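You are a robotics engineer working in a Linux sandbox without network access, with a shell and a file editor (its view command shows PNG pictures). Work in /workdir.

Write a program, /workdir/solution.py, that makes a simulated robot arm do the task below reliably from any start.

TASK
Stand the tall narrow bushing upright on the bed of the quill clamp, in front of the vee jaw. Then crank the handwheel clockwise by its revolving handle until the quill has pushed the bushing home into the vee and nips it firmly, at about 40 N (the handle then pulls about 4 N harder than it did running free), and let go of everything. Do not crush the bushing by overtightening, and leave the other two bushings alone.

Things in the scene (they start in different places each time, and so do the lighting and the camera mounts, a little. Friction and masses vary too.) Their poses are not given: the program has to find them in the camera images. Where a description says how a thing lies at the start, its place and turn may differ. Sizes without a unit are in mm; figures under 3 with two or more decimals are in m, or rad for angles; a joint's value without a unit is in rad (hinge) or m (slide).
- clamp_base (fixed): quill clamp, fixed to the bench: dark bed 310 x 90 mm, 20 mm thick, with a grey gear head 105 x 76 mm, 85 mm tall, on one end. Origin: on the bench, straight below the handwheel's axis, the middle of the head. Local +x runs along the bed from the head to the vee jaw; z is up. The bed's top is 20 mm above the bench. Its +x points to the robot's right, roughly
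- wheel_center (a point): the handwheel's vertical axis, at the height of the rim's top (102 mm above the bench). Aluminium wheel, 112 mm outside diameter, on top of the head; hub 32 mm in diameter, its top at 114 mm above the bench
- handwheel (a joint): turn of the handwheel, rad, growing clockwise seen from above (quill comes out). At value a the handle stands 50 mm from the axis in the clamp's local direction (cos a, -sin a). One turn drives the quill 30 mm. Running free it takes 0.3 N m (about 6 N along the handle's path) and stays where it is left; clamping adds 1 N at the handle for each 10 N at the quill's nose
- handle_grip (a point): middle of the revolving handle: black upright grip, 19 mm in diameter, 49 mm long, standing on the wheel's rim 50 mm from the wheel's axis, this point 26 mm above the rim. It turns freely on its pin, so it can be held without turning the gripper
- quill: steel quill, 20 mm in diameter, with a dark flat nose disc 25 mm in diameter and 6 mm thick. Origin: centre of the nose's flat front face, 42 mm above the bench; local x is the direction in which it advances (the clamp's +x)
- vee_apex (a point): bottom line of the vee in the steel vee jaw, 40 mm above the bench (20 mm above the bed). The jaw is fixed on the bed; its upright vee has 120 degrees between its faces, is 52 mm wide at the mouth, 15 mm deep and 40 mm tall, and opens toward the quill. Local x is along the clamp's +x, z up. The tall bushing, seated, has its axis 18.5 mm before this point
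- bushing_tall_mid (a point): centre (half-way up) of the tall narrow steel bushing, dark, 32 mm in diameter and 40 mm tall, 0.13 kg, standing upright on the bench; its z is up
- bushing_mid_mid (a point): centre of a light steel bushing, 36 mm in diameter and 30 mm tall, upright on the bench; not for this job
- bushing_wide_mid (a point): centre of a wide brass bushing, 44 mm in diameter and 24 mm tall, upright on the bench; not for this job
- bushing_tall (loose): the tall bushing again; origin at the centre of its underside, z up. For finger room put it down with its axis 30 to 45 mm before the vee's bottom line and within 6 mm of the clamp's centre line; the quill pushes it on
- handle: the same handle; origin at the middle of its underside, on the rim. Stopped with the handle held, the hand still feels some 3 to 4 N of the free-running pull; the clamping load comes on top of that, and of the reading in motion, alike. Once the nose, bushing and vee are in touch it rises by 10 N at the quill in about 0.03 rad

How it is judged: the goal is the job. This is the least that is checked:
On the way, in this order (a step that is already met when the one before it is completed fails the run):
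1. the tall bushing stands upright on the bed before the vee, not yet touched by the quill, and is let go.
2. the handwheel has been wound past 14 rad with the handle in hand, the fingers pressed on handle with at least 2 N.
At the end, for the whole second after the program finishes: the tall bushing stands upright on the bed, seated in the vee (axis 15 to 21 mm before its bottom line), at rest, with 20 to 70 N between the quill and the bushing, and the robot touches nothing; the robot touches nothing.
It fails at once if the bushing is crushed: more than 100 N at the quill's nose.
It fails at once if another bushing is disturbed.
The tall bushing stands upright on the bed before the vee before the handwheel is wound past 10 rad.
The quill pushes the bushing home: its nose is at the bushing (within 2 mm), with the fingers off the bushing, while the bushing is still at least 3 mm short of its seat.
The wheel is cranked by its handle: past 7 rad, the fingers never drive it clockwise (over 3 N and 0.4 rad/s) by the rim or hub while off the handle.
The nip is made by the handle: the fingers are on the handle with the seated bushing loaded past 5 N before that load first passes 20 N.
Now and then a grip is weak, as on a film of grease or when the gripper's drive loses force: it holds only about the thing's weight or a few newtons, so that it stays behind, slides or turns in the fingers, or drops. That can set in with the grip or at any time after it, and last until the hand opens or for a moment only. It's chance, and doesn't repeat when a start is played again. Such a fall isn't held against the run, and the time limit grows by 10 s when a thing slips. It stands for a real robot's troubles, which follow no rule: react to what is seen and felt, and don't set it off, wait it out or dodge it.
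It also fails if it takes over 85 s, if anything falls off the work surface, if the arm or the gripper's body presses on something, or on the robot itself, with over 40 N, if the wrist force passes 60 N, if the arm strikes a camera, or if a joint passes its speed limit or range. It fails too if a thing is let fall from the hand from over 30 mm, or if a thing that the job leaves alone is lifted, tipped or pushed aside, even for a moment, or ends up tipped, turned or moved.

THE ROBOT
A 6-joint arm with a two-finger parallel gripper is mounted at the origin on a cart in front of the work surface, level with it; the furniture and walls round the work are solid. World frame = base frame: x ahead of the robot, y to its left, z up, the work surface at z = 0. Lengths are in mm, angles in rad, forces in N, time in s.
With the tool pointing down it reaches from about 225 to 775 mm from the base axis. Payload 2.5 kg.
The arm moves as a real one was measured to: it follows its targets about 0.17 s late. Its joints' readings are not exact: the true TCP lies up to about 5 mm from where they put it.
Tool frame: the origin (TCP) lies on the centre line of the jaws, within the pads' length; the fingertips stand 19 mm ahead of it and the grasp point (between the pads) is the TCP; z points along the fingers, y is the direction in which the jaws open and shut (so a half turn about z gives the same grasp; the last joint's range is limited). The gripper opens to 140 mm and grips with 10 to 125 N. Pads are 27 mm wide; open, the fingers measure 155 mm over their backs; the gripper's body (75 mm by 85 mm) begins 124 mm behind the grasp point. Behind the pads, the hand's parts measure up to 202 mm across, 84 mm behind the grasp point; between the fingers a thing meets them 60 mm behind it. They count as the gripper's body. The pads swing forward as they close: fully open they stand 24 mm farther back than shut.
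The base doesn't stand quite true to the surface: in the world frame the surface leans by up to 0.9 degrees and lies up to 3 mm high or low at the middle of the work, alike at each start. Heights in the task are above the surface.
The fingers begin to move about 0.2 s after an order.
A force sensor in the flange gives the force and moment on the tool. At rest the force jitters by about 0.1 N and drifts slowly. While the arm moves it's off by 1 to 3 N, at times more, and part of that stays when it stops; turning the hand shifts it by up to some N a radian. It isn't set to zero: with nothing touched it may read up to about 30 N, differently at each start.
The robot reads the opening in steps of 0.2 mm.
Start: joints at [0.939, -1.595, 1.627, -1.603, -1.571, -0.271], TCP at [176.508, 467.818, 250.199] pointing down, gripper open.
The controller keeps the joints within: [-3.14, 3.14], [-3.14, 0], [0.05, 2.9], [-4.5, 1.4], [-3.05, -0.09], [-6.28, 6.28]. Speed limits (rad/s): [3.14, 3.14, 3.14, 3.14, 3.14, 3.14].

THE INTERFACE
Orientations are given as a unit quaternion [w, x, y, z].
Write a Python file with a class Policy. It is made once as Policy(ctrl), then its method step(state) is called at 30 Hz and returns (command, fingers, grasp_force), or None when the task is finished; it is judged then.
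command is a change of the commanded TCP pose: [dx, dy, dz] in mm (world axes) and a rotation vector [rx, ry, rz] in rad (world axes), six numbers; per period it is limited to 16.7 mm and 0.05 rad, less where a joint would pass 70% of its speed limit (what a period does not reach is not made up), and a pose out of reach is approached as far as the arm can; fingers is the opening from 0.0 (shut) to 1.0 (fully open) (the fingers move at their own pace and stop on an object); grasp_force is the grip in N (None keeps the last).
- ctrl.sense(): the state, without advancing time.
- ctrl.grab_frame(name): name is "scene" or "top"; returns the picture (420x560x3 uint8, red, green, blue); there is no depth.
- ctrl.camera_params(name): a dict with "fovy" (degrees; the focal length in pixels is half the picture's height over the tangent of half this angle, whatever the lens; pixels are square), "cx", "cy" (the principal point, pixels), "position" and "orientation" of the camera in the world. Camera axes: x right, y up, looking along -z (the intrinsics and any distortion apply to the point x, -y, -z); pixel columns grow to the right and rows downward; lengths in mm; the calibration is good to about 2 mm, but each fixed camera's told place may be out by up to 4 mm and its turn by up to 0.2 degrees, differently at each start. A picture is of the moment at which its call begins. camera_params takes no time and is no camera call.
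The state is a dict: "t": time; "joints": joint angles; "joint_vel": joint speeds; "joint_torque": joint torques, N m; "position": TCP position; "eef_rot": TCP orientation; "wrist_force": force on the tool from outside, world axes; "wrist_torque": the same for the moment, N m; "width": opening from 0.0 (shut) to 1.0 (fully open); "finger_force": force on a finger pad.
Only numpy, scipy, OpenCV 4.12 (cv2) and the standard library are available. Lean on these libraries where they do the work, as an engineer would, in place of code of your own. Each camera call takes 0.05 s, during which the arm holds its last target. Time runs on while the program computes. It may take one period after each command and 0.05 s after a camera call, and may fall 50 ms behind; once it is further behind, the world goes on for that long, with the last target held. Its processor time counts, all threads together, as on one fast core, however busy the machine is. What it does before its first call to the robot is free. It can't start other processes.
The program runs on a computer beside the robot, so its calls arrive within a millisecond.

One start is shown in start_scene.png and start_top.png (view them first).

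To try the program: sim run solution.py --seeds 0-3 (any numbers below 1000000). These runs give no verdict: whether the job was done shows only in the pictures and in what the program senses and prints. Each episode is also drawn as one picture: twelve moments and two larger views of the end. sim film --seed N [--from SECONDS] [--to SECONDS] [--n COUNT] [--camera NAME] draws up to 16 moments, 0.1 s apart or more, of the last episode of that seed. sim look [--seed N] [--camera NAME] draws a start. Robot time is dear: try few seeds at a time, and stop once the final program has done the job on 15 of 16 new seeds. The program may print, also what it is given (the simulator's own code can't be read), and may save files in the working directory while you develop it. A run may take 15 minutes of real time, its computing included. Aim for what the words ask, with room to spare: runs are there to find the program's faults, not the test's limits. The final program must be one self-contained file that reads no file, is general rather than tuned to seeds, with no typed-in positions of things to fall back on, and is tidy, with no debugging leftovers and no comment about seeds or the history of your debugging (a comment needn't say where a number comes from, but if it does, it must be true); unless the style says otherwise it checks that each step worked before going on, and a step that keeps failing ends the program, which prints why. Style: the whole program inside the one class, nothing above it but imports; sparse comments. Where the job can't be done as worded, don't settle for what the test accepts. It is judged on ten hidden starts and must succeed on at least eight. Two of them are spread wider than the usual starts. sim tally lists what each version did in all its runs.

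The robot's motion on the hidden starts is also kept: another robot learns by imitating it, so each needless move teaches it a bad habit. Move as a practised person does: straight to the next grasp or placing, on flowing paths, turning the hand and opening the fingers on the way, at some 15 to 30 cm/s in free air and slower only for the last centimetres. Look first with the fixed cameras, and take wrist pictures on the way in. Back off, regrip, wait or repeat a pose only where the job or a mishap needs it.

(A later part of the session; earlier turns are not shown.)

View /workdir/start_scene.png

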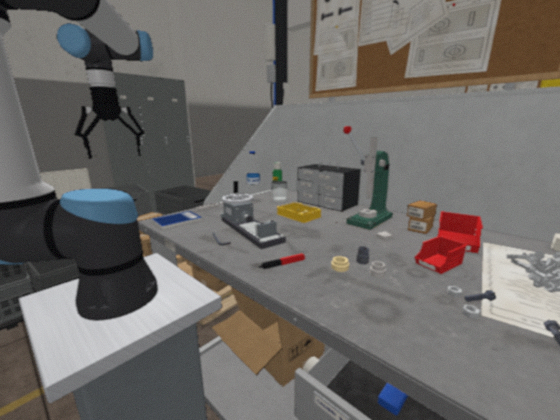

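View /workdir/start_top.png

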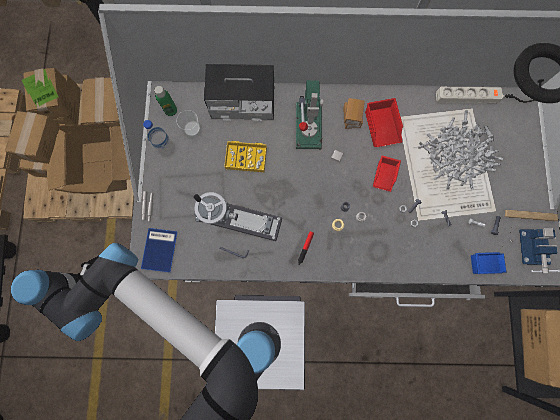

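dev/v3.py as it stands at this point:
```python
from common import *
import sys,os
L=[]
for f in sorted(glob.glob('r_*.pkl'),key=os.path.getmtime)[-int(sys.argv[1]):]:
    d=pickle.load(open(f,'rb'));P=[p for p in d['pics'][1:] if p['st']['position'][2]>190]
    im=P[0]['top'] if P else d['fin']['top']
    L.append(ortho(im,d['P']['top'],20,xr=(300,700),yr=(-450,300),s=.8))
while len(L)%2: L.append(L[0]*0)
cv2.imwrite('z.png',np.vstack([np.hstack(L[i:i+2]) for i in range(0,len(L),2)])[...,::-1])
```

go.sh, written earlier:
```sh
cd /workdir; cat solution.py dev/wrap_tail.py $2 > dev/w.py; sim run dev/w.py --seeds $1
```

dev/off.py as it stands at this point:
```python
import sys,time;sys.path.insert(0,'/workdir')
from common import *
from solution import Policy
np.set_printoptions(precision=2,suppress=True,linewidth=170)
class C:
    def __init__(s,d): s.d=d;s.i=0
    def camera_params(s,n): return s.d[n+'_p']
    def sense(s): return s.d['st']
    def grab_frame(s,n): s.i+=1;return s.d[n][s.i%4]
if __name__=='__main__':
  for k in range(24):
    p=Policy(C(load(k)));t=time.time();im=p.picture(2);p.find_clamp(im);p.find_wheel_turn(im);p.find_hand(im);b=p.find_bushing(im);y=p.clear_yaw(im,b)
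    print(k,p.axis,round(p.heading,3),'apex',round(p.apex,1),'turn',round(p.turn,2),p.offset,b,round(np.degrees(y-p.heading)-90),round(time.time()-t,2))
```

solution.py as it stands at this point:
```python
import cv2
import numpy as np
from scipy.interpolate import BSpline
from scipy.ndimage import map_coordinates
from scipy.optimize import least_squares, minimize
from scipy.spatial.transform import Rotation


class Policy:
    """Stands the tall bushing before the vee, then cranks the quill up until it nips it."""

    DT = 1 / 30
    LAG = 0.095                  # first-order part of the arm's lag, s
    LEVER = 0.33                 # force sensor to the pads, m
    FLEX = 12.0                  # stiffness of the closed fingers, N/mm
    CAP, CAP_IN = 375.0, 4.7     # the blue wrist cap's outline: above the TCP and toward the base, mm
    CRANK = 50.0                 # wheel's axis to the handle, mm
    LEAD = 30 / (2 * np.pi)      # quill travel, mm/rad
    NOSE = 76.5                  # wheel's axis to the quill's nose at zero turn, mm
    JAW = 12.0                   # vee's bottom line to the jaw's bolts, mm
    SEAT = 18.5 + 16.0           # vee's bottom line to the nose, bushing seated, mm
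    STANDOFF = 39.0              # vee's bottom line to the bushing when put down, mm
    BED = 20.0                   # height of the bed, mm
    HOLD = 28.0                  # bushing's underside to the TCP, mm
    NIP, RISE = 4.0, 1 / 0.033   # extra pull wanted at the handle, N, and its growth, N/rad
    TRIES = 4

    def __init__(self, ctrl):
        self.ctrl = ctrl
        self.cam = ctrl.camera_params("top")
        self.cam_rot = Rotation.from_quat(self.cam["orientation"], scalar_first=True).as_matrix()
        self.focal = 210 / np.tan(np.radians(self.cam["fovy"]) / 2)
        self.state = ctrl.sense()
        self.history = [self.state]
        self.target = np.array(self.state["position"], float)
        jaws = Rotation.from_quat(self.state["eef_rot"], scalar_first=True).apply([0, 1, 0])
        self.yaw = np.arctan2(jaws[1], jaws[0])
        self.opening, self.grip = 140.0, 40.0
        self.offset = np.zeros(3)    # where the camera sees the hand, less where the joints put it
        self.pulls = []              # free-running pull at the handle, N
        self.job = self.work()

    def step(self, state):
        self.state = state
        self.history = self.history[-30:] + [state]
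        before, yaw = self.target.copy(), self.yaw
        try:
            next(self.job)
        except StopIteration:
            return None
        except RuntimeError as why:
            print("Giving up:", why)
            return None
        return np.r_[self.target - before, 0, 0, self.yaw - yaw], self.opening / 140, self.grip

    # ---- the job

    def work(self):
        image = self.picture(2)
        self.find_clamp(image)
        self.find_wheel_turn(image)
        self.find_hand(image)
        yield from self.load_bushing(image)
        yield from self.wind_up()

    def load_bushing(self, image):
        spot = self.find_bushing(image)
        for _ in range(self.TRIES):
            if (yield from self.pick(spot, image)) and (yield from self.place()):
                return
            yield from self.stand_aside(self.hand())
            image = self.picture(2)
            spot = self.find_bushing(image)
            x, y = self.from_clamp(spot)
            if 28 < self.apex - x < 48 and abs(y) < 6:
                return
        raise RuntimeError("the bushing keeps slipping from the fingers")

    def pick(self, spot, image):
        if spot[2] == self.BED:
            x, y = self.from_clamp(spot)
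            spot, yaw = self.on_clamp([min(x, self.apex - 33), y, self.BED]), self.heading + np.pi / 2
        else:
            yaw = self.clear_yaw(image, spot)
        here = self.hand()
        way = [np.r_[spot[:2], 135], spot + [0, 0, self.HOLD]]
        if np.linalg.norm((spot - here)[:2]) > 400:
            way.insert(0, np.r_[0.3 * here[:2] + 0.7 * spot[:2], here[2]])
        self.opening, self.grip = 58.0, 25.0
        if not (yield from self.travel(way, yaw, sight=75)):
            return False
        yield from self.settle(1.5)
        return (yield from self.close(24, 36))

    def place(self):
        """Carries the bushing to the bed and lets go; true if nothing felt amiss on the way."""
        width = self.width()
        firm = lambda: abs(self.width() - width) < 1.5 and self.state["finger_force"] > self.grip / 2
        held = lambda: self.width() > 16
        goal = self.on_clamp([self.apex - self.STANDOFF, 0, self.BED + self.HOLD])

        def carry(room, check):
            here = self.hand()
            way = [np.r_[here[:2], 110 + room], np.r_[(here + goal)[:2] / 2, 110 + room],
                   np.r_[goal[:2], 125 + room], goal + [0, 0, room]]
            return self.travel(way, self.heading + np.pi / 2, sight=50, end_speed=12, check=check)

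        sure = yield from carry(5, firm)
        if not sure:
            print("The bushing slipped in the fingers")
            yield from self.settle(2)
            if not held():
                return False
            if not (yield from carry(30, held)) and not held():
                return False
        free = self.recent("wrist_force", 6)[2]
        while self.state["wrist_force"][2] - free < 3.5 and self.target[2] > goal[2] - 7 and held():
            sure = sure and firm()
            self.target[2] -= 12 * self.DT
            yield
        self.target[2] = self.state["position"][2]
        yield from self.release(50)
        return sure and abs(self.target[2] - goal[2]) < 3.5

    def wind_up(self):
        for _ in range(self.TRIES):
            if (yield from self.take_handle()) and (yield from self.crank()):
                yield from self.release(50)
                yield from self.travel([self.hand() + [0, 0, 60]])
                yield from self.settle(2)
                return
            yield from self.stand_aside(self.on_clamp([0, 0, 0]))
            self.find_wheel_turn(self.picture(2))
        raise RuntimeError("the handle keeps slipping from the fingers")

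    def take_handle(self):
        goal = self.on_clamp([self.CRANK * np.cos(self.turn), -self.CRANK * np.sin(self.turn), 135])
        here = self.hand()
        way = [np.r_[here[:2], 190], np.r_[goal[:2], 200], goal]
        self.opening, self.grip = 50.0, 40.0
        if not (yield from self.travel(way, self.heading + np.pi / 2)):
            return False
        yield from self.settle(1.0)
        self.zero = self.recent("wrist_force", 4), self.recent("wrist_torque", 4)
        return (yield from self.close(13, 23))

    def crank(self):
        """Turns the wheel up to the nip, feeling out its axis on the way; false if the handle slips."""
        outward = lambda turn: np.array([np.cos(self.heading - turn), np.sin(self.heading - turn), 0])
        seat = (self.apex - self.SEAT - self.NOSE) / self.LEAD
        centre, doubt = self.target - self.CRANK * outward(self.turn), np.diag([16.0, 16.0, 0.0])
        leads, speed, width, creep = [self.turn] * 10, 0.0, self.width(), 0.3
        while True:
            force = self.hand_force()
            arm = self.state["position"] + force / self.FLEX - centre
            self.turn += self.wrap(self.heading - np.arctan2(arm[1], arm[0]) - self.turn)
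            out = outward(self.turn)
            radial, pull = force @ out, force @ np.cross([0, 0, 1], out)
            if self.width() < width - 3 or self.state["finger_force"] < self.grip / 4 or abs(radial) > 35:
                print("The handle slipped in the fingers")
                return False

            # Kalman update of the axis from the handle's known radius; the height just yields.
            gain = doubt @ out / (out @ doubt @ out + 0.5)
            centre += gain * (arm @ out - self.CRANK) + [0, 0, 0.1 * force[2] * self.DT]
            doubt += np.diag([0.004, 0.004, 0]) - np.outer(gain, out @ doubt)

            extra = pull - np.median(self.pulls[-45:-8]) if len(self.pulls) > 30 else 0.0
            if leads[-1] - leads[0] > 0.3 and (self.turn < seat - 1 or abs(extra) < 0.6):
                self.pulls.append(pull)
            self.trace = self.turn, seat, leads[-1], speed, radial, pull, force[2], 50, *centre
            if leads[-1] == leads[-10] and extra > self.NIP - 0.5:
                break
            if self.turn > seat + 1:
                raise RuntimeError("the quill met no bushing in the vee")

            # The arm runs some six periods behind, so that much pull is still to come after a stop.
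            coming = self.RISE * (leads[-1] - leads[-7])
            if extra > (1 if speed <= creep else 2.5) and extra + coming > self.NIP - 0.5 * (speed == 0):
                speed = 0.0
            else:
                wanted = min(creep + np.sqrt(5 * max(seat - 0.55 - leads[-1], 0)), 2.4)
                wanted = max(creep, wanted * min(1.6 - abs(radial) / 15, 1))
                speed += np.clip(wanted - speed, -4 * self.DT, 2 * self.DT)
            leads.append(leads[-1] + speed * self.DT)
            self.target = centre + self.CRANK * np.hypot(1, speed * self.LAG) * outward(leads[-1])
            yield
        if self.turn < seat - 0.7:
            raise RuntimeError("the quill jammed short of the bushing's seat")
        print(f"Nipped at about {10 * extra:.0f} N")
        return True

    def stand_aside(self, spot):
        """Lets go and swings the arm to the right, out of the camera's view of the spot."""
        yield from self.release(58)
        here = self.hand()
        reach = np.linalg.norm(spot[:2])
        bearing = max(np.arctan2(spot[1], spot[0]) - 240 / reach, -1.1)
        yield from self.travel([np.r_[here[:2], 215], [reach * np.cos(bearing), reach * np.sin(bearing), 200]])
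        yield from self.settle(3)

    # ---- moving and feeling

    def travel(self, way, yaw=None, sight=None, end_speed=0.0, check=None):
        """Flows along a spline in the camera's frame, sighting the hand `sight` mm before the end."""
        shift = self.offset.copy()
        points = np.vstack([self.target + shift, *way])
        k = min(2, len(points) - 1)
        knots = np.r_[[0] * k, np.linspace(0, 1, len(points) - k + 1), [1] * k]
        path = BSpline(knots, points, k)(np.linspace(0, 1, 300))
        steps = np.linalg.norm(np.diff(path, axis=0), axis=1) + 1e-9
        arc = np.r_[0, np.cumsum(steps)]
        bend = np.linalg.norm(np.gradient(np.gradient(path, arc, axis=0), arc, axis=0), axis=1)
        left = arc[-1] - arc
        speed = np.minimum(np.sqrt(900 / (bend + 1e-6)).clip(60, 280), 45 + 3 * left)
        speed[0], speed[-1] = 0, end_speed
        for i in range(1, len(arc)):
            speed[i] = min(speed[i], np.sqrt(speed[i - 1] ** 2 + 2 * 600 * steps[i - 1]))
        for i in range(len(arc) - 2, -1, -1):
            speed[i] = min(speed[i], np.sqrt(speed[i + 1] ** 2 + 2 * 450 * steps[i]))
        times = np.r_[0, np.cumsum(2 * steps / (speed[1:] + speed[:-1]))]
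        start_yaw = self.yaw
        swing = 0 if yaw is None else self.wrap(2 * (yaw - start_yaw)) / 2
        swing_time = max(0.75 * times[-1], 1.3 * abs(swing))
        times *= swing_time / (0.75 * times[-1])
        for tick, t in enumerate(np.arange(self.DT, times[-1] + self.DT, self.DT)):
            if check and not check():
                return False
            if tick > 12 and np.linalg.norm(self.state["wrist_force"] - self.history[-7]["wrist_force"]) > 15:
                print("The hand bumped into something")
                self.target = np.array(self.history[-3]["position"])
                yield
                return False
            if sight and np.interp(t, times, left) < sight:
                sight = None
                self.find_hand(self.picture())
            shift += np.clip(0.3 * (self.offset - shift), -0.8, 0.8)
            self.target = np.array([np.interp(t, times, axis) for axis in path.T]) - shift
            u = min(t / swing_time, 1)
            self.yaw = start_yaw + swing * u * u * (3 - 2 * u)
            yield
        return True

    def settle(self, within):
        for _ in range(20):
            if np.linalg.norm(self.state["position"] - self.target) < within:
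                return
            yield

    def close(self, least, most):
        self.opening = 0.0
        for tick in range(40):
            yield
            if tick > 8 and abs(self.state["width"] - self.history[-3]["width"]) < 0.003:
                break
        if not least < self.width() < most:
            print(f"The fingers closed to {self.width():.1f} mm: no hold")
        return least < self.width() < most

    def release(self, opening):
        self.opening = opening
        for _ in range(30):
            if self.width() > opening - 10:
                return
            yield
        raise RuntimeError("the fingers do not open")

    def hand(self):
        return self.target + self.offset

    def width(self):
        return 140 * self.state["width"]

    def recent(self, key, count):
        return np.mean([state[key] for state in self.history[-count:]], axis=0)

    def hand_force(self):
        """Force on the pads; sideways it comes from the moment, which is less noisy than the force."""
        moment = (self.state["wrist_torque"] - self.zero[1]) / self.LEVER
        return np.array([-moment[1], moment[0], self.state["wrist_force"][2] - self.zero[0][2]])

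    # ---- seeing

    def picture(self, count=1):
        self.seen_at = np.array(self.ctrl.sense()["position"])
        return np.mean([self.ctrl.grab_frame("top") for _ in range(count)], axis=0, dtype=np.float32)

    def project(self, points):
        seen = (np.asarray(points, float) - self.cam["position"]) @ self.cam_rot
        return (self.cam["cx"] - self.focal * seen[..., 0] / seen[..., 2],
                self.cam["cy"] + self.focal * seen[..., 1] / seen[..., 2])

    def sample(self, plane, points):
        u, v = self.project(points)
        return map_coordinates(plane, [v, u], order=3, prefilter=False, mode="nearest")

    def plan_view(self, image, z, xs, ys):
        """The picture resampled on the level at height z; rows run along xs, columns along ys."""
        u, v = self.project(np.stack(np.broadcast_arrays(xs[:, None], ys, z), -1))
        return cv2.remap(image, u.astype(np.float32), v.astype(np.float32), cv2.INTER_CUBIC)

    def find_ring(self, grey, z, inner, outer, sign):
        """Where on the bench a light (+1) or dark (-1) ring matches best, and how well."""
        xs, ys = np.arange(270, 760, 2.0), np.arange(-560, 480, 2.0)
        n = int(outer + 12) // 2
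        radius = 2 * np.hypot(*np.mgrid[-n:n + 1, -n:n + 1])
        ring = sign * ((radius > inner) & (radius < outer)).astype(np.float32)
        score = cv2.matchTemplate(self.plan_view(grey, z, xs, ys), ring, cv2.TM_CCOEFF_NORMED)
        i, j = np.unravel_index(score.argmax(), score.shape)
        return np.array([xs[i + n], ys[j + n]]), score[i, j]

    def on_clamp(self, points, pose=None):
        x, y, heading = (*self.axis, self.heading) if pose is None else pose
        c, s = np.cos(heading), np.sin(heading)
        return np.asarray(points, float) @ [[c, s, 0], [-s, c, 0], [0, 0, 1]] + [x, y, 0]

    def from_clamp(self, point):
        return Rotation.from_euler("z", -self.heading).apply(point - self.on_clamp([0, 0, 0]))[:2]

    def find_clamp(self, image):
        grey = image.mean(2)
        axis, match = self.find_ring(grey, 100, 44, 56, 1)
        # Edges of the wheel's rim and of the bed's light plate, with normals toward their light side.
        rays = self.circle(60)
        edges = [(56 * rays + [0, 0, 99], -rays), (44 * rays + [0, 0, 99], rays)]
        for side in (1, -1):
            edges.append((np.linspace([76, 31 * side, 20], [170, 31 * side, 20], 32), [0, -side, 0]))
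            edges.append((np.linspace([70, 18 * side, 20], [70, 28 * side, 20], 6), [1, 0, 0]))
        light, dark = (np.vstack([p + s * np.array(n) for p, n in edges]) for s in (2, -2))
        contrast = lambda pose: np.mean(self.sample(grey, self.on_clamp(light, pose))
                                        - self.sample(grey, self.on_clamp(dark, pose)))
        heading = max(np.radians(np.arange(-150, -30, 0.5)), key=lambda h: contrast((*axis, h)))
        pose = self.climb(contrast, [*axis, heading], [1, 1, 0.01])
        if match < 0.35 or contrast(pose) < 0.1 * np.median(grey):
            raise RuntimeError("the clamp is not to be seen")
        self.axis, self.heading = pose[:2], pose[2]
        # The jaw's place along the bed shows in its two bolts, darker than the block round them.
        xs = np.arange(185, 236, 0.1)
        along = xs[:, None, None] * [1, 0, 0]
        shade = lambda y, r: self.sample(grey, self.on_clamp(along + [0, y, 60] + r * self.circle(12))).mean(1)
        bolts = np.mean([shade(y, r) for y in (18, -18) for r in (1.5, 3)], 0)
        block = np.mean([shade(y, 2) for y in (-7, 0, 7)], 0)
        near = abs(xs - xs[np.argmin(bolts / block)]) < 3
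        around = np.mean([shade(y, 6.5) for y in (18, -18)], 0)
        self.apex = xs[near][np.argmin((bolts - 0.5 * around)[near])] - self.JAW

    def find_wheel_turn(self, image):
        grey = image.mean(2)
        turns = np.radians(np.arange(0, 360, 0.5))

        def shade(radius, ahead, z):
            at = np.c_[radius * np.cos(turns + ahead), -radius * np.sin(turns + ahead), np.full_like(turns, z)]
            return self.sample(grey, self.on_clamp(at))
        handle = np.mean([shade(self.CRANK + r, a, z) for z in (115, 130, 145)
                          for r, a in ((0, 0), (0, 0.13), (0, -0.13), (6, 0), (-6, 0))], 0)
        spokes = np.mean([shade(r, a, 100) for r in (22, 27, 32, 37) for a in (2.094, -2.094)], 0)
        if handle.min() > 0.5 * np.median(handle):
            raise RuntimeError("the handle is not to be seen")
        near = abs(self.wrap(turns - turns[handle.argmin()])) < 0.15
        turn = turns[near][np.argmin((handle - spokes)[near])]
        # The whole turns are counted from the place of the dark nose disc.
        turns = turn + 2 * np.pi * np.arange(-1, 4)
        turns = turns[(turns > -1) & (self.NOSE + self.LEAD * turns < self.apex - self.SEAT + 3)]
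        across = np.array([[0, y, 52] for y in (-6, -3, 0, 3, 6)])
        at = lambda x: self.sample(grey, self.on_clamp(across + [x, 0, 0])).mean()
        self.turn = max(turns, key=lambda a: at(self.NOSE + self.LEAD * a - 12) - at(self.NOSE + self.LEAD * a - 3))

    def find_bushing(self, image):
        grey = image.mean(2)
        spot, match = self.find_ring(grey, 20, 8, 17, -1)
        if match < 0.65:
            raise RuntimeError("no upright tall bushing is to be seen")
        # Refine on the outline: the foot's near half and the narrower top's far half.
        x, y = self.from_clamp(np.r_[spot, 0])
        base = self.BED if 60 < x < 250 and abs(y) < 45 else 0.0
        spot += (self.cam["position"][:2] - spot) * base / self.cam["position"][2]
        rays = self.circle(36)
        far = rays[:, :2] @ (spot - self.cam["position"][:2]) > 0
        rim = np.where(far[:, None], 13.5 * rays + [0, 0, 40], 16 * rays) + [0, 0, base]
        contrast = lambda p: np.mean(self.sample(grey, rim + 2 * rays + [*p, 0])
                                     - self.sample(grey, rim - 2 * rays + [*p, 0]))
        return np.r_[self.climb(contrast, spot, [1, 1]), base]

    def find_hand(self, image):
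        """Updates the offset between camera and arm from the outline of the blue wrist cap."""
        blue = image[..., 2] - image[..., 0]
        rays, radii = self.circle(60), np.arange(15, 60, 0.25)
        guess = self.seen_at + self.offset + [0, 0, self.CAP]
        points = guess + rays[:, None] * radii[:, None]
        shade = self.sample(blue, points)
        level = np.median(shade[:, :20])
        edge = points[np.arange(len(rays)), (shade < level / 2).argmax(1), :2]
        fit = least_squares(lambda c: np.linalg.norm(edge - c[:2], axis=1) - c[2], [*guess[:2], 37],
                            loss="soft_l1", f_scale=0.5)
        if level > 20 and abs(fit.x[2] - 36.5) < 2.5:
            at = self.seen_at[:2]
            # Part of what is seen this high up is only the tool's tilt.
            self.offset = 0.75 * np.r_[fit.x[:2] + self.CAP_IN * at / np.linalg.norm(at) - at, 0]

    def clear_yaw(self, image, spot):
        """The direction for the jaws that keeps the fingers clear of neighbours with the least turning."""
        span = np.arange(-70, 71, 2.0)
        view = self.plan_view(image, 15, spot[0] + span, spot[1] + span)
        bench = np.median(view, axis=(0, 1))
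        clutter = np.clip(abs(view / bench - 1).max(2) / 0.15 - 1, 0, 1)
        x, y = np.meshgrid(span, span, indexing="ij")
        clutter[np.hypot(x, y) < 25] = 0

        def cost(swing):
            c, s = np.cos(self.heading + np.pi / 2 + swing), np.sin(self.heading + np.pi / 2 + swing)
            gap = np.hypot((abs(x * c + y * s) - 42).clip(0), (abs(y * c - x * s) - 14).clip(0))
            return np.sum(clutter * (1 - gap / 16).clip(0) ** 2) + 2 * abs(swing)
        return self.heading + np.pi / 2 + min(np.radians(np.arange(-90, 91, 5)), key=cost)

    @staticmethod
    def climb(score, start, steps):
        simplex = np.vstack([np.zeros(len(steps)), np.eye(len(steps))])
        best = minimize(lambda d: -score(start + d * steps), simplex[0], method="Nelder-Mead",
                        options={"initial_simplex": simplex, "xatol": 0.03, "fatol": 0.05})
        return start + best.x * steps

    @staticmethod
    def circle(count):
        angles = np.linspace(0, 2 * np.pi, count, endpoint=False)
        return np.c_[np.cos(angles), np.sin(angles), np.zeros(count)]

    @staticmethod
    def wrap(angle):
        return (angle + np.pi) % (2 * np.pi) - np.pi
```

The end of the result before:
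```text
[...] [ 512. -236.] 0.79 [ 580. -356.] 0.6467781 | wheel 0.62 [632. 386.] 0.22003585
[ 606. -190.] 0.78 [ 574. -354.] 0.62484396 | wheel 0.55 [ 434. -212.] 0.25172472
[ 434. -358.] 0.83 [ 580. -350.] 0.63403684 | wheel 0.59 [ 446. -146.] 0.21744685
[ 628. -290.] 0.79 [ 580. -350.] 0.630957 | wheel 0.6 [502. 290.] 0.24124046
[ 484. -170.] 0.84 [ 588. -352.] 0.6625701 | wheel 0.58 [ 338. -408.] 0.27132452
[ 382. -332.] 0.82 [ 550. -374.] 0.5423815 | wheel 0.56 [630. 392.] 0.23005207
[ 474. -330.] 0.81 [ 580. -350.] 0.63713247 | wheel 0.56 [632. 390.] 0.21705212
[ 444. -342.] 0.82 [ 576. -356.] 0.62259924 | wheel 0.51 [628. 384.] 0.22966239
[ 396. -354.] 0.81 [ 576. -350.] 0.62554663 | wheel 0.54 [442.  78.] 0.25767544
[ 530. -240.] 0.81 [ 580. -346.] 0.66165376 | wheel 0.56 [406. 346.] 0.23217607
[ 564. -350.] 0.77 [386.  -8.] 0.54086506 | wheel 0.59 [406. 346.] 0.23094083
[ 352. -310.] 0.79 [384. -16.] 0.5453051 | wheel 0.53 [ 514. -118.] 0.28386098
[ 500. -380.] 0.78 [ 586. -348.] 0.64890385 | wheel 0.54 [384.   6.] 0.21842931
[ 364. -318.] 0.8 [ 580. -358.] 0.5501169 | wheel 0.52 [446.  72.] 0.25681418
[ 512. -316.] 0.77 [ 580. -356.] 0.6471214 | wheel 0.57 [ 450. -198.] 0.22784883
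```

```bash
cd /workdir; python3 - <<'E'
s=open('solution.py').read()
def rep(a,b,n=1):
    global s
    assert s.count(a)>=1,a
    s=s.replace(a,b)
def between(a,b,new):
    global s
    i=s.index(a);j=s.index(b,i);s=s[:i]+new+s[j:]
rep("        self.yaw = np.arctan2(jaws[1], jaws[0])\n","        self.yaw, self.tilt = np.arctan2(jaws[1], jaws[0]), 0.0\n")
rep("        before, yaw = self.target.copy(), self.yaw\n","        position, attitude = self.target.copy(), self.attitude()\n")
rep("        return np.r_[self.target - before, 0, 0, self.yaw - yaw], self.opening / 140, self.grip\n",
"        turn = (self.attitude() * attitude.inv()).as_rotvec()\n        return np.r_[self.target - position, turn], self.opening / 140, self.grip\n")
between("    def load_bushing","    def place",'''    def load_bushing(self, image):
        home = spot = self.find_bushing(image)
        empty, lying = self.erase(image, home), None
        for _ in range(self.TRIES):
            if lying is not None:
                yield from self.stand_up(spot, lying, home)
            elif (yield from self.pick(*self.plan_grasp(image, spot))) and (yield from self.place()):
                return
            yield from self.stand_aside(self.hand())
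            image = self.picture(2)
            spot, lying = self.refind_bushing(image, empty)
            x, y = self.from_clamp(spot)
            if lying is None and 28 < self.apex - x < 48 and abs(y) < 6:
                return
        raise RuntimeError("the bushing keeps slipping from the fingers")

    def pick(self, spot, yaw):
        here = self.hand()
        way = [np.r_[spot[:2], 135], spot + [0, 0, self.HOLD]]
        if np.linalg.norm((spot - here)[:2]) > 400:
            way.insert(0, np.r_[0.3 * here[:2] + 0.7 * spot[:2], here[2]])
        self.opening, self.grip = 58.0, 25.0
        if not (yield from self.travel(way, yaw, sight=75)):
            return False
        yield from self.settle(1.5)
        return (yield from self.close(22, 36))

''')
between("        free = self.recent(\"wrist_force\", 6)[2]","    def wind_up",'''        sure = sure and firm()
        yield from self.put_down(goal[2])
        return sure and abs(self.target[2] - goal[2]) < 3.5

    def put_down(self, height):
        free = self.recent("wrist_force", 6)[2]
        while self.state["wrist_force"][2] - free < 3.5 and self.target[2] > height - 5:
            self.target[2] -= 12 * self.DT
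            yield
        self.target[2] = self.state["position"][2]
        yield from self.release(50)

    def stand_up(self, spot, lying, home):
        """Takes a fallen bushing back to its free place, grips it there aslant and turns it upright."""
        print("The bushing has fallen over")
        held = lambda: self.width() > 16
        if not (yield from self.pick(spot, lying + np.pi / 2)):
            return
        # Laid across the arm's reach, so that the wrist leans sideways and not toward the base.
        across = np.arctan2(home[1], home[0]) + np.pi / 2
        swing = self.wrap(2 * (across - lying)) / 2
        along = np.array([np.cos(lying + swing), np.sin(lying + swing), 0])
        lean = np.pi / 4 * np.sign(np.sin(self.yaw - lying))
        goal = home + [0, 0, self.HOLD]
        way = [np.r_[spot[:2], 125], np.r_[home[:2], 125], goal + [0, 0, 5]]
        if not (yield from self.travel(way, self.yaw + swing, end_speed=12, check=held)):
            return
        yield from self.put_down(goal[2])
        if not (yield from self.travel([goal + 2 * along + [0, 0, 1]], tilt=lean)):
            return
        yield from self.settle(0.5)
        if (yield from self.close(22, 36)):
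            if (yield from self.travel([goal + [0, 0, 50], goal + [0, 0, 7]], tilt=-lean, end_speed=12, check=held)):
                yield from self.put_down(goal[2])

''')
rep('''        yield from self.travel([np.r_[here[:2], 215], [reach * np.cos(bearing), reach * np.sin(bearing), 200]])
''','''        way = [np.r_[here[:2], 215], [reach * np.cos(bearing), reach * np.sin(bearing), 200]]
        yield from self.travel(way, tilt=0.0)
''')
rep("way, yaw=None, sight=None,","way, yaw=None, tilt=None, sight=None,")
between("        start_yaw = self.yaw","        for tick, t in",'''        angles = np.array([self.yaw, self.tilt])
        swing = np.array([0 if yaw is None else self.wrap(2 * (yaw - self.yaw)) / 2,
                          0 if tilt is None else tilt - self.tilt])
        swing_time = max(0.75 * times[-1], 1.3 * np.linalg.norm(swing))
        times *= swing_time / (0.75 * times[-1])
''')
rep("            self.yaw = start_yaw + swing * u * u * (3 - 2 * u)","            self.yaw, self.tilt = angles + swing * u * u * (3 - 2 * u)")
rep("    def hand(self):",'''    def attitude(self):
        """The hand's turn: the jaws open along the bearing `yaw`, and it leans about them by `tilt`."""
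        return Rotation.from_euler("ZX", [self.yaw, self.tilt])

    def hand(self):''')
rep('''        xs, ys = np.arange(270, 760, 2.0), np.arange(-560, 480, 2.0)
''','')
rep("    TRIES = 4\n","    XS, YS = np.arange(270, 760, 2.0), np.arange(-560, 480, 2.0)    # the part of the bench searched\n    TRIES = 5\n")
between("        score = cv2.matchTemplate(self.plan_view","    def on_clamp",'''        view = self.plan_view(grey, z, self.XS, self.YS)
        likeness = cv2.matchTemplate(view, ring, cv2.TM_CCOEFF_NORMED).clip(0)
        score = likeness ** 3 * cv2.matchTemplate(view, ring, cv2.TM_CCOEFF)
        i, j = np.unravel_index(score.argmax(), score.shape)
        return np.array([self.XS[i + n], self.YS[j + n]]), likeness[i, j]

''')
between("    def find_bushing","    def find_hand",'''    def find_bushing(self, image):
        spot, match = self.find_ring(image.mean(2), 20, 8, 17, -1)
        if match < 0.65:
            raise RuntimeError("the tall bushing is not to be seen")
        return self.fit_upright(image.mean(2), np.r_[spot, 0])

    def fit_upright(self, grey, spot):
        """Refines a standing bushing's place on its outline: the foot's near half, the top's far half."""
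        rays = self.circle(36)
        far = rays @ (spot - self.cam["position"]) > 0
        rim = np.where(far[:, None], 13.5 * rays + [0, 0, 40], 16 * rays) + [0, 0, spot[2]]
        contrast = lambda p: np.mean(self.sample(grey, rim + 2 * rays + [*p, 0])
                                     - self.sample(grey, rim - 2 * rays + [*p, 0]))
        return np.r_[self.climb(contrast, spot[:2], [1, 1]), spot[2]]

    def erase(self, image, spot):
        mask = np.zeros(image.shape[:2], np.uint8)
        cv2.circle(mask, np.round(self.project(spot + [0, 0, 20])).astype(int).tolist(), 8, 1, -1)
        return cv2.inpaint(image.astype(np.uint8), mask, 3, cv2.INPAINT_TELEA).astype(np.float32)

    def refind_bushing(self, image, empty):
        """The bushing's place, from what has darkened, and its bearing from foot to top if it lies."""
        darkened = 1 - (image.mean(2) + 10) / (empty.mean(2) + 10)
        view = self.plan_view(darkened, 20, self.XS, self.YS)
        changed = cv2.morphologyEx(np.uint8(abs(view) > 0.15), cv2.MORPH_CLOSE, np.ones((3, 3)))
        _, labels, stats, centres = cv2.connectedComponentsWithStats(changed)
        weight = np.bincount(labels.ravel(), view.ravel()) * (stats[:, cv2.CC_STAT_AREA] < 600)
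        if weight.max() < 25:
            raise RuntimeError("the dropped bushing is not to be seen")
        spot = np.r_[[self.XS[0], self.YS[0]] + 2 * centres[weight.argmax(), ::-1], 0]
        x, y = self.from_clamp(spot)
        spot[2] = self.BED if 60 < x < 250 and abs(y) < 45 else 0

        span = np.arange(-40, 41.0)
        view = self.plan_view(darkened, spot[2] + 18, spot[0] + span, spot[1] + span)
        x, y = np.mgrid[-28:29, -28:29]
        shapes = {None: abs(np.hypot(x, y) - 12.5) < 4.5}
        for bearing in np.radians(np.arange(0, 360, 5)):
            along, across = x * np.cos(bearing) + y * np.sin(bearing), y * np.cos(bearing) - x * np.sin(bearing)
            shapes[bearing] = (abs(along) < 21) & (abs(across) < np.where(along < 4, 16, 13.5))
        fits = {key: cv2.minMaxLoc(cv2.matchTemplate(view, cv2.blur(np.float32(shape), (3, 3)), cv2.TM_CCOEFF_NORMED))
                for key, shape in shapes.items()}
        lying = max(fits, key=lambda key: fits[key][1])
        if fits[lying][1] < 0.6:
            raise RuntimeError("the dropped bushing neither stands nor lies clear")
        spot[:2] += np.array(fits[lying][3][::-1]) - 12
        return (self.fit_upright(image.mean(2), spot) if lying is None else spot), lying

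''')
between("    def clear_yaw","        span = np.arange(-70",'''    def plan_grasp(self, image, spot):
        """Where and at what bearing to grip: the fingers clear of neighbours, with the least turning."""
        square = self.heading + np.pi / 2
        if spot[2] == self.BED:
            x, y = self.from_clamp(spot)
            return self.on_clamp([min(x, self.apex - 33) if x < self.apex else x, y, self.BED]), square
''')
rep("np.cos(self.heading + np.pi / 2 + swing), np.sin(self.heading + np.pi / 2 + swing)","np.cos(square + swing), np.sin(square + swing)")
rep("return self.heading + np.pi / 2 + min(","return spot, square + min(")
open('solution.py','w').write(s)
E
cd dev; sed -i 's/y=p.clear_yaw(im,b)/y=p.plan_grasp(im,b)[1]/' off.py; python3 off.py | cut -c1-20,70-; python3 -c "
from off import *
for f in ('lying','a','b','c'):
    d=pickle.load(open('keep_%s.pkl'%f,'rb'));p=Policy(C(dict(top_p=d['P']['top'],st=d['log'][0])))
    im=d['pics'][0]['top'].astype(np.float32);p.find_clamp(im);h=p.find_bushing(im);e=p.erase(im,h)
    for P in d['pics'][1:]:
        if P['st']['position'][2]>190:
            t=time.time();s,l=p.refind_bushing(P['top'].astype(np.float32),e);print(f,h,s,l,p.from_clamp(s)-[p.apex,0],time.time()-t)
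"
```

```text
0 [505.2  73.9] -1.3322.14    0.  ] 0 0.08
1 [487.21 115.26] -1  -219.65    0.  ] 0 0.08
2 [417.38 116.68] -172.26 -329.02    0.  ] 0 0.07
3 [481.96 101.54] -174 -224.13    0.  ] 50 0.07
4 [478.72 129.58] -128 -145.2     0.  ] 0 0.07
5 [539.12 168.79] -104 -329.43    0.  ] 0 0.07
6 [499.11 194.65] -1  -270.05    0.  ] 10 0.07
7 [527.35 167.27] -19.78 -184.4     0.  ] 70 0.07
8 [525.43 132.8 ] -189 -266.96    0.  ] 0 0.07
9 [530.02 109.92] -122 -237.17    0.  ] 0 0.07
10 [526.34  47.44] -608.95 -191.49    0.  ] 0 0.07
11 [521.15 122.9 ] -35.3  -360.13    0.  ] 5 0.07
12 [570.29 215.18] -.51 -290.88    0.  ] -25 0.07
13 [562.66 177.08] -.01 -171.07    0.  ] 0 0.07
14 [450.97  44.7 ] -382.78 -333.47    0.  ] 0 0.07
15 [512.4  275.78] -68 -330.13    0.  ] 0 0.07
16 [547.44  77.18] -445.5  -343.59    0.  ] 0 0.07
17 [547.78 -10.53] - -355.36    0.  ] 10 0.07
18 [485.77 240.37] -98 -241.68    0.  ] 5 0.07
19 [501.57 261.22] -36 -351.26    0.  ] -10 0.07
20 [527.65 157.63] -352.89 -310.41    0.  ] 0 0.07
21 [540.99 150.67] -.98 -381.38    0.  ] 0 0.07
22 [515.19   9.12] -364.98 -318.25    0.  ] 0 0.07
23 [530.61  69.22] -.23 -317.83    0.  ] 0 0.07
lying [ 362.66 -246.45    0.  ] [ 426.19 -248.06    0.  ] 4.625122517784973 [  97.9  -112.94] 0.050159454345703125
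lying [ 362.66 -246.45    0.  ] [ 426.48 -247.89    0.  ] 4.625122517784973 [  97.77 -112.63] 0.04800868034362793
a [ 381.77 -351.53    0.  ] [ 381.45 -350.06    0.  ] None [ 256.3  -120.46] 0.053090572357177734
b [ 521.81 -303.82    0.  ] [ 556.5  -108.07   20.  ] None [-38.07  -1.01] 0.052767276763916016
c [ 478.58 -305.38    0.  ] [431.24  45.16  20.  ] None [-41.8   -0.53] 0.0534510612487793
```

```bash
cd /workdir; sed -i 's/goal + 2 \* along + \[0, 0, 1\]/goal + 8 * along + [0, 0, 1]/; s/goal + \[0, 0, 50\], goal + \[0, 0, 7\]/goal + [0, 0, 80], goal + [0, 0, 7]/' solution.py; cd dev; cat > drop.py <<'E'

B2=Policy
class Policy(B2):
    t0=None;hit=False;t1=None
    def refind_bushing(s,*a):
        r=super().refind_bushing(*a);print('t %.1f refind'%s.state['t'],r);return r
    def find_wheel_turn(s,im):
        a=getattr(s,'turn',0);super().find_wheel_turn(im);print('turn',a,'->',s.turn)
    def step(s,st):
        r=super().step(st)
        if r is None: return r
        k=round(s.axis[0])
        if s.t0 is None and st['finger_force']>10:
            s.t0=st['t']+{503:.55,479:.95,562:.75,450:1.2}.get(k,1.0);print('drop at',s.t0)
        if s.t0 and 0<st['t']-s.t0<.3: return r[0],max(r[1],(31 if k==503 else 36)/140),r[2]
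        if s.trace and s.t1 is None and s.trace[0]>{503:9,479:s.trace[1]+.0,562:s.trace[1]-.4,450:13}[k]: s.t1=st['t'];print('handle fault',s.t1)
        if s.t1 and st['t']-s.t1<.3: return r[0],max(r[1],21/140),r[2]
        return r
E
sh go.sh 26,30,31,32 dev/drop.py | grep -v offset; python3 v3.py 4
```

View /workdir/dev/z.png

```text
seed 26: ran (43.75 s, 0.05 s of it while the program computed)
  peaks (forces smoothed over 0.04 s; joint_speed as a share of its limit): {'wrist_N': 19.38, 'joint_speed': 0.4}
  printed:
    turn 0 -> 5.218534463463046
    drop at 4.8332999999999995
    The bushing slipped in the fingers
    t 7.6 refind (array([ 426.68627451, -245.58543417,    0.        ]), np.float64(4.625122517784973))
    The bushing has fallen over
    t 19.9 refind (array([ 356.66179178, -250.00231189,    0.        ]), None)
    handle fault 29.7333
    The handle slipped in the fingers
    turn 9.574856332011073 -> 9.896016858807847
    Nipped at about 40 N
    log 503_67 t 42.3 apex 206.3
seed 30: ran (45.6 s)
  peaks (forces smoothed over 0.04 s; joint_speed as a share of its limit): {'wrist_N': 18.77, 'joint_speed': 0.51}
  printed:
    turn 0 -> 4.590215932745087
    drop at 5.5667
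    The bushing slipped in the fingers
    t 8.3 refind (array([ 469.92307692, -160.21082621,    0.        ]), np.float64(1.7453292519943295))
    The bushing has fallen over
    t 20.0 refind (array([ 385.54299304, -342.1096212 ,    0.        ]), None)
    handle fault 37.4667
    The handle slipped in the fingers
    turn 19.733629315818646 -> 19.722220547535922
    Nipped at about 36 N
    log 479_116 t 44.2 apex 204.8
seed 31: ran (28.72 s)
  peaks (forces smoothed over 0.04 s; joint_speed as a share of its limit): {'wrist_N': 19.67, 'joint_speed': 0.31}
  printed:
    turn 0 -> 6.911503837897545
    drop at 5.4
    The bushing slipped in the fingers
    t 8.2 refind (array([ 533.7217395 , -217.70721851,    0.        ]), None)
    handle fault 21.9833
    The handle slipped in the fingers
    turn 19.056387788262075 -> 12.81071670963838
    Giving up: the quill jammed short of the bushing's seat
    log 562_57 t 27.3 apex 203.5
seed 32: stopped at 11.11 s: the force at the wrist passed 60 N (11.11 s)
  peaks (forces smoothed over 0.04 s; joint_speed as a share of its limit): {'wrist_N': 63.08, 'joint_speed': 0.29}
  printed:
    turn 0 -> 6.309365245959501
    drop at 5.8167
    The bushing slipped in the fingers
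    t 8.6 refind (array([ 388.56716418, -138.8880597 ,    0.        ]), np.float64(6.021385919380437))
    The bushing has fallen over
    The hand bumped into something
seed 26 drawn, picture: /workdir/pics/film_46_26.png
seed 30 drawn, picture: /workdir/pics/film_46_30.png
seed 31 drawn, picture: /workdir/pics/film_46_31.png
seed 32 drawn, picture: /workdir/pics/film_46_32.png
4 run
```

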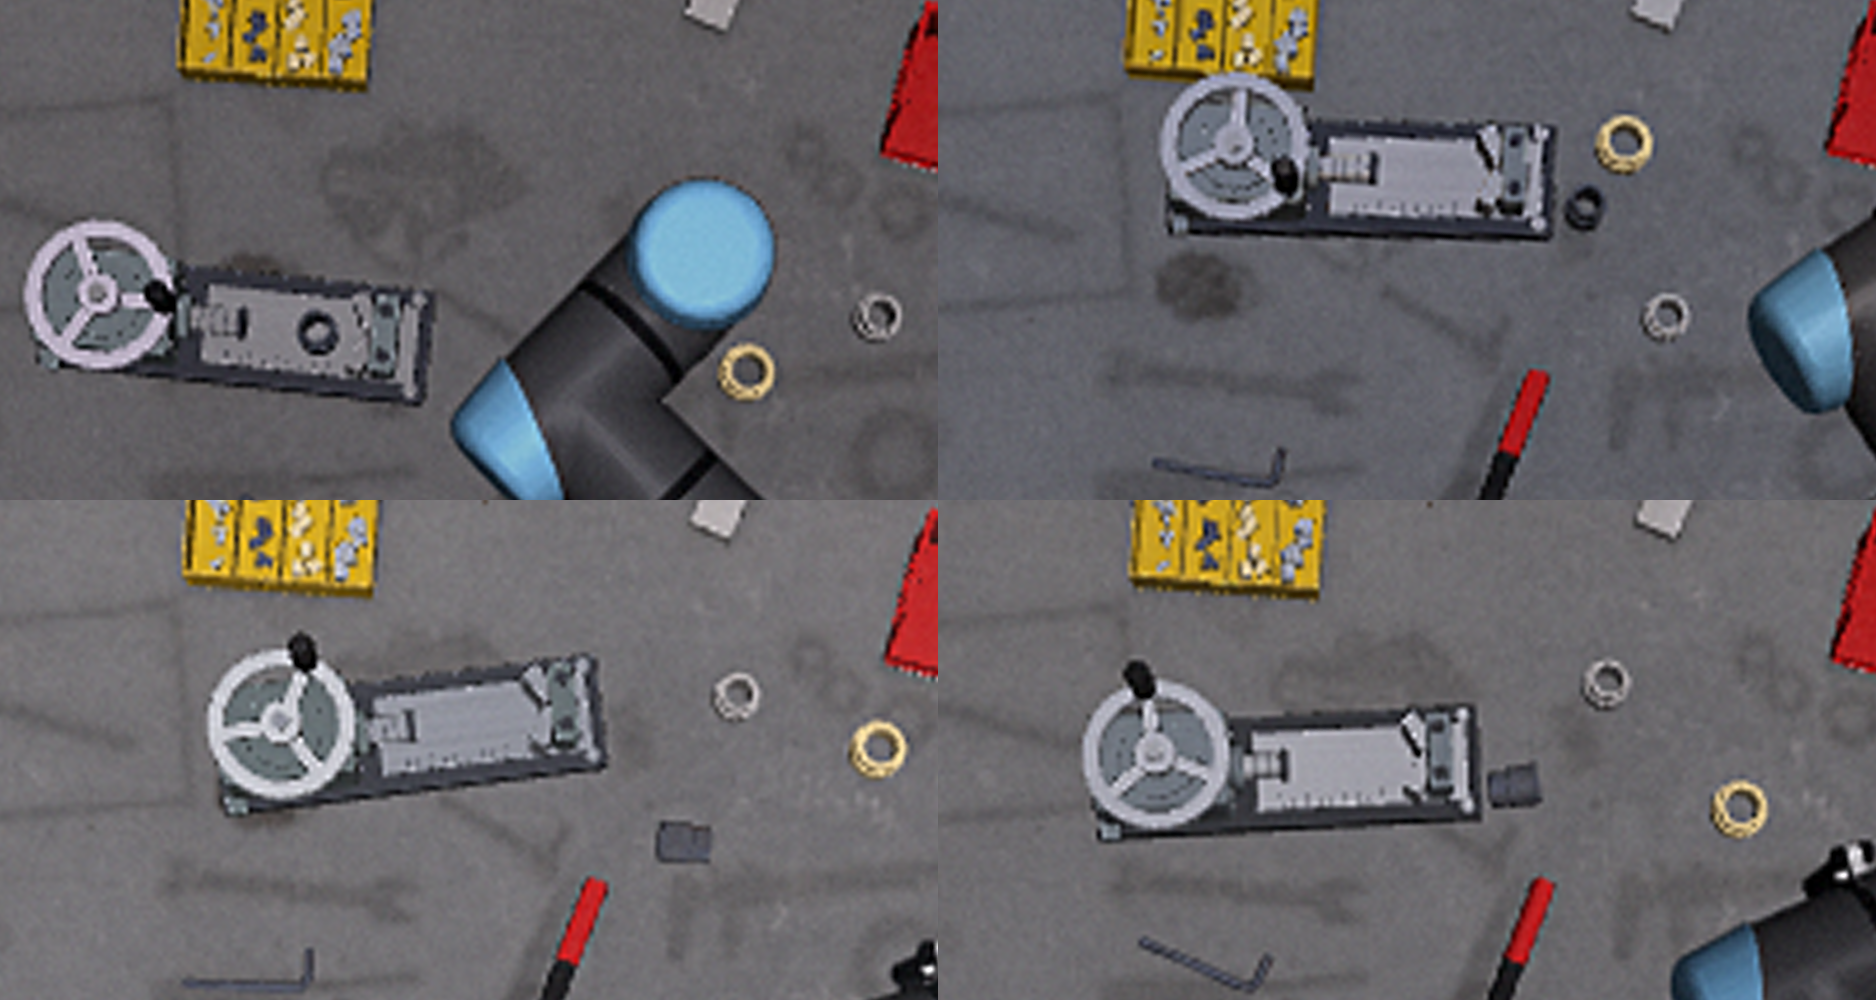

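```bash
cd /workdir; python3 - <<'E'
s=open('solution.py').read()
def rep(a,b):
    global s
    assert s.count(a)==1,a
    s=s.replace(a,b)
def between(a,b,new):
    global s
    i=s.index(a);j=s.index(b,i);s=s[:i]+new+s[j:]
rep("        self.find_wheel_turn(image)\n","        self.turn = self.count_turns(image, self.find_handle(image))\n")
rep("            self.find_wheel_turn(self.picture(2))\n","            self.turn += self.wrap(self.find_handle(self.picture(2)) - self.turn)\n")
rep("def find_wheel_turn(self, image):","def find_handle(self, image):")
between("        turn = turns[near]","        turns = turn + 2",'''        return turns[near][np.argmin((handle - spokes)[near])]

    def count_turns(self, image, turn):
        """Adds the whole turns that put the dark nose disc where it is seen."""
        grey = image.mean(2)
''')
rep("        self.turn = max(turns,","        return max(turns,")
rep('''        home = spot = self.find_bushing(image)
        empty, lying = self.erase(image, home), None
''','''        self.home = spot = self.find_bushing(image)
        empty, lying = self.erase(image, spot), None
''')
rep("self.stand_up(spot, lying, home)","self.stand_up(spot, lying)")
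rep("def stand_up(self, spot, lying, home):","def stand_up(self, spot, lying):")
rep("np.arctan2(home[1], home[0])","np.arctan2(self.home[1], self.home[0])")
rep("goal = home + [0, 0, self.HOLD]","goal = self.home + [0, 0, self.HOLD]")
rep("np.r_[home[:2], 125]","np.r_[self.home[:2], 125]")
between("    def pick","    def place",'''    def pick(self, spot, yaw):
        # Where it has fallen there may be little room, so there the fingers feel their way down.
        strayed = np.linalg.norm(spot - self.home) > 15
        here = self.hand()
        way = [np.r_[spot[:2], 135], spot + [0, 0, self.HOLD + 38 * strayed]]
        if np.linalg.norm((spot - here)[:2]) > 400:
            way.insert(0, np.r_[0.3 * here[:2] + 0.7 * spot[:2], here[2]])
        self.opening, self.grip = 44.0 if strayed else 58.0, 25.0
        if not (yield from self.travel(way, yaw, sight=75, end_speed=20 * strayed)):
            return False
        if strayed:
            yield from self.feel_down(spot[2] + self.HOLD, 20)
        yield from self.settle(1.5)
        return (yield from self.close(22, 36))

''')
between("    def put_down","    def stand_up",'''    def put_down(self, height):
        yield from self.feel_down(height - 7, 12)
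        yield from self.release(50)

''')
rep("    def settle(",'''    def feel_down(self, lowest, speed):
        free = self.recent("wrist_force", 6)[2]
        while self.target[2] > lowest:
            if self.state["wrist_force"][2] - free > 3.5:
                self.target[2] = self.state["position"][2]
                return
            self.target[2] -= speed * self.DT
            yield

    def settle(''')
rep('''        held = lambda: self.width() > 16
        goal = self.on_clamp''','''        goal = self.on_clamp''')
rep('''        held = lambda: self.width() > 16
''','')
s=s.replace("not held()","not self.holding()").replace("carry(30, held)","carry(30, self.holding)").replace("check=held","check=self.holding")
rep("    def recent(",'''    def holding(self):
        return self.width() > 16

    def recent(''')
open('solution.py','w').write(s)
E
cd dev; python3 - <<'E'
s=open('drop.py').read()
a=s.index("    def find_wheel_turn");b=s.index("    def step")
s=s[:a]+'''    def release(s,o):
        if s.grip==40 and o==50:
            s.opening=25
            for i in range(45): yield
            s.opening=0
            for i in range(15): yield
            out=np.array([np.cos(s.heading-s.turn),np.sin(s.heading-s.turn),0]);tg=np.cross([0,0,1],out);r=[];p0=s.state['position']
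            for i in range(40):
                if i<24: s.target=s.target-.1*tg
                yield
                r.append((-(s.state['position']-p0)@tg,s.hand_force()@tg-np.median(s.pulls[-45:-8])))
            print('after release: mm, extra',np.round(r[::4],1).tolist())
        yield from super().release(o)
'''+s[b:]
open('drop.py','w').write(s)
E
sed -i 's/p.find_wheel_turn(im)/p.turn=p.count_turns(im,p.find_handle(im))/' off.py
sh go.sh 31,32 dev/drop.py | grep -v offset
```

```text
seed 31: ran (36.05 s)
  peaks (forces smoothed over 0.04 s; joint_speed as a share of its limit): {'wrist_N': 15.41, 'joint_speed': 0.31}
  printed:
    drop at 5.4
    The bushing slipped in the fingers
    t 8.2 refind (array([ 533.7217395 , -217.70721851,    0.        ]), None)
    handle fault 23.7833
    The handle slipped in the fingers
    Nipped at about 40 N
    after release: mm, extra [[0.0, -1.9], [0.1, -0.7], [0.2, 1.7], [0.3, 4.1], [0.6, 4.5], [1.0, 4.9], [1.4, 5.2], [1.6, 5.4], [1.7, 5.5], [1.7, 5.6]]
    log 562_57 t 34.6 apex 203.5
seed 32: ran (49.58 s, 0.05 s of it while the program computed)
  peaks (forces smoothed over 0.04 s; joint_speed as a share of its limit): {'wrist_N': 38.36, 'joint_speed': 0.41}
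  printed:
    drop at 5.8167
    The bushing slipped in the fingers
    t 8.6 refind (array([ 388.56716418, -138.8880597 ,    0.        ]), np.float64(6.021385919380437))
    The bushing has fallen over
    t 22.9 refind (array([ 481.40668138, -292.49238396,    0.        ]), None)
    handle fault 34.2333
    The handle slipped in the fingers
    Nipped at about 39 N
    after release: mm, extra [[-0.0, -2.1], [0.0, -1.0], [0.2, 1.4], [0.3, 4.0], [0.6, 4.3], [1.0, 4.6], [1.3, 5.0], [1.6, 5.3], [1.6, 5.3], [1.6, 5.3]]
    log 450_207 t 48.1 apex 204.3
seed 31 drawn, picture: /workdir/pics/film_48_31.png
seed 32 drawn, picture: /workdir/pics/film_48_32.png
2 run
```

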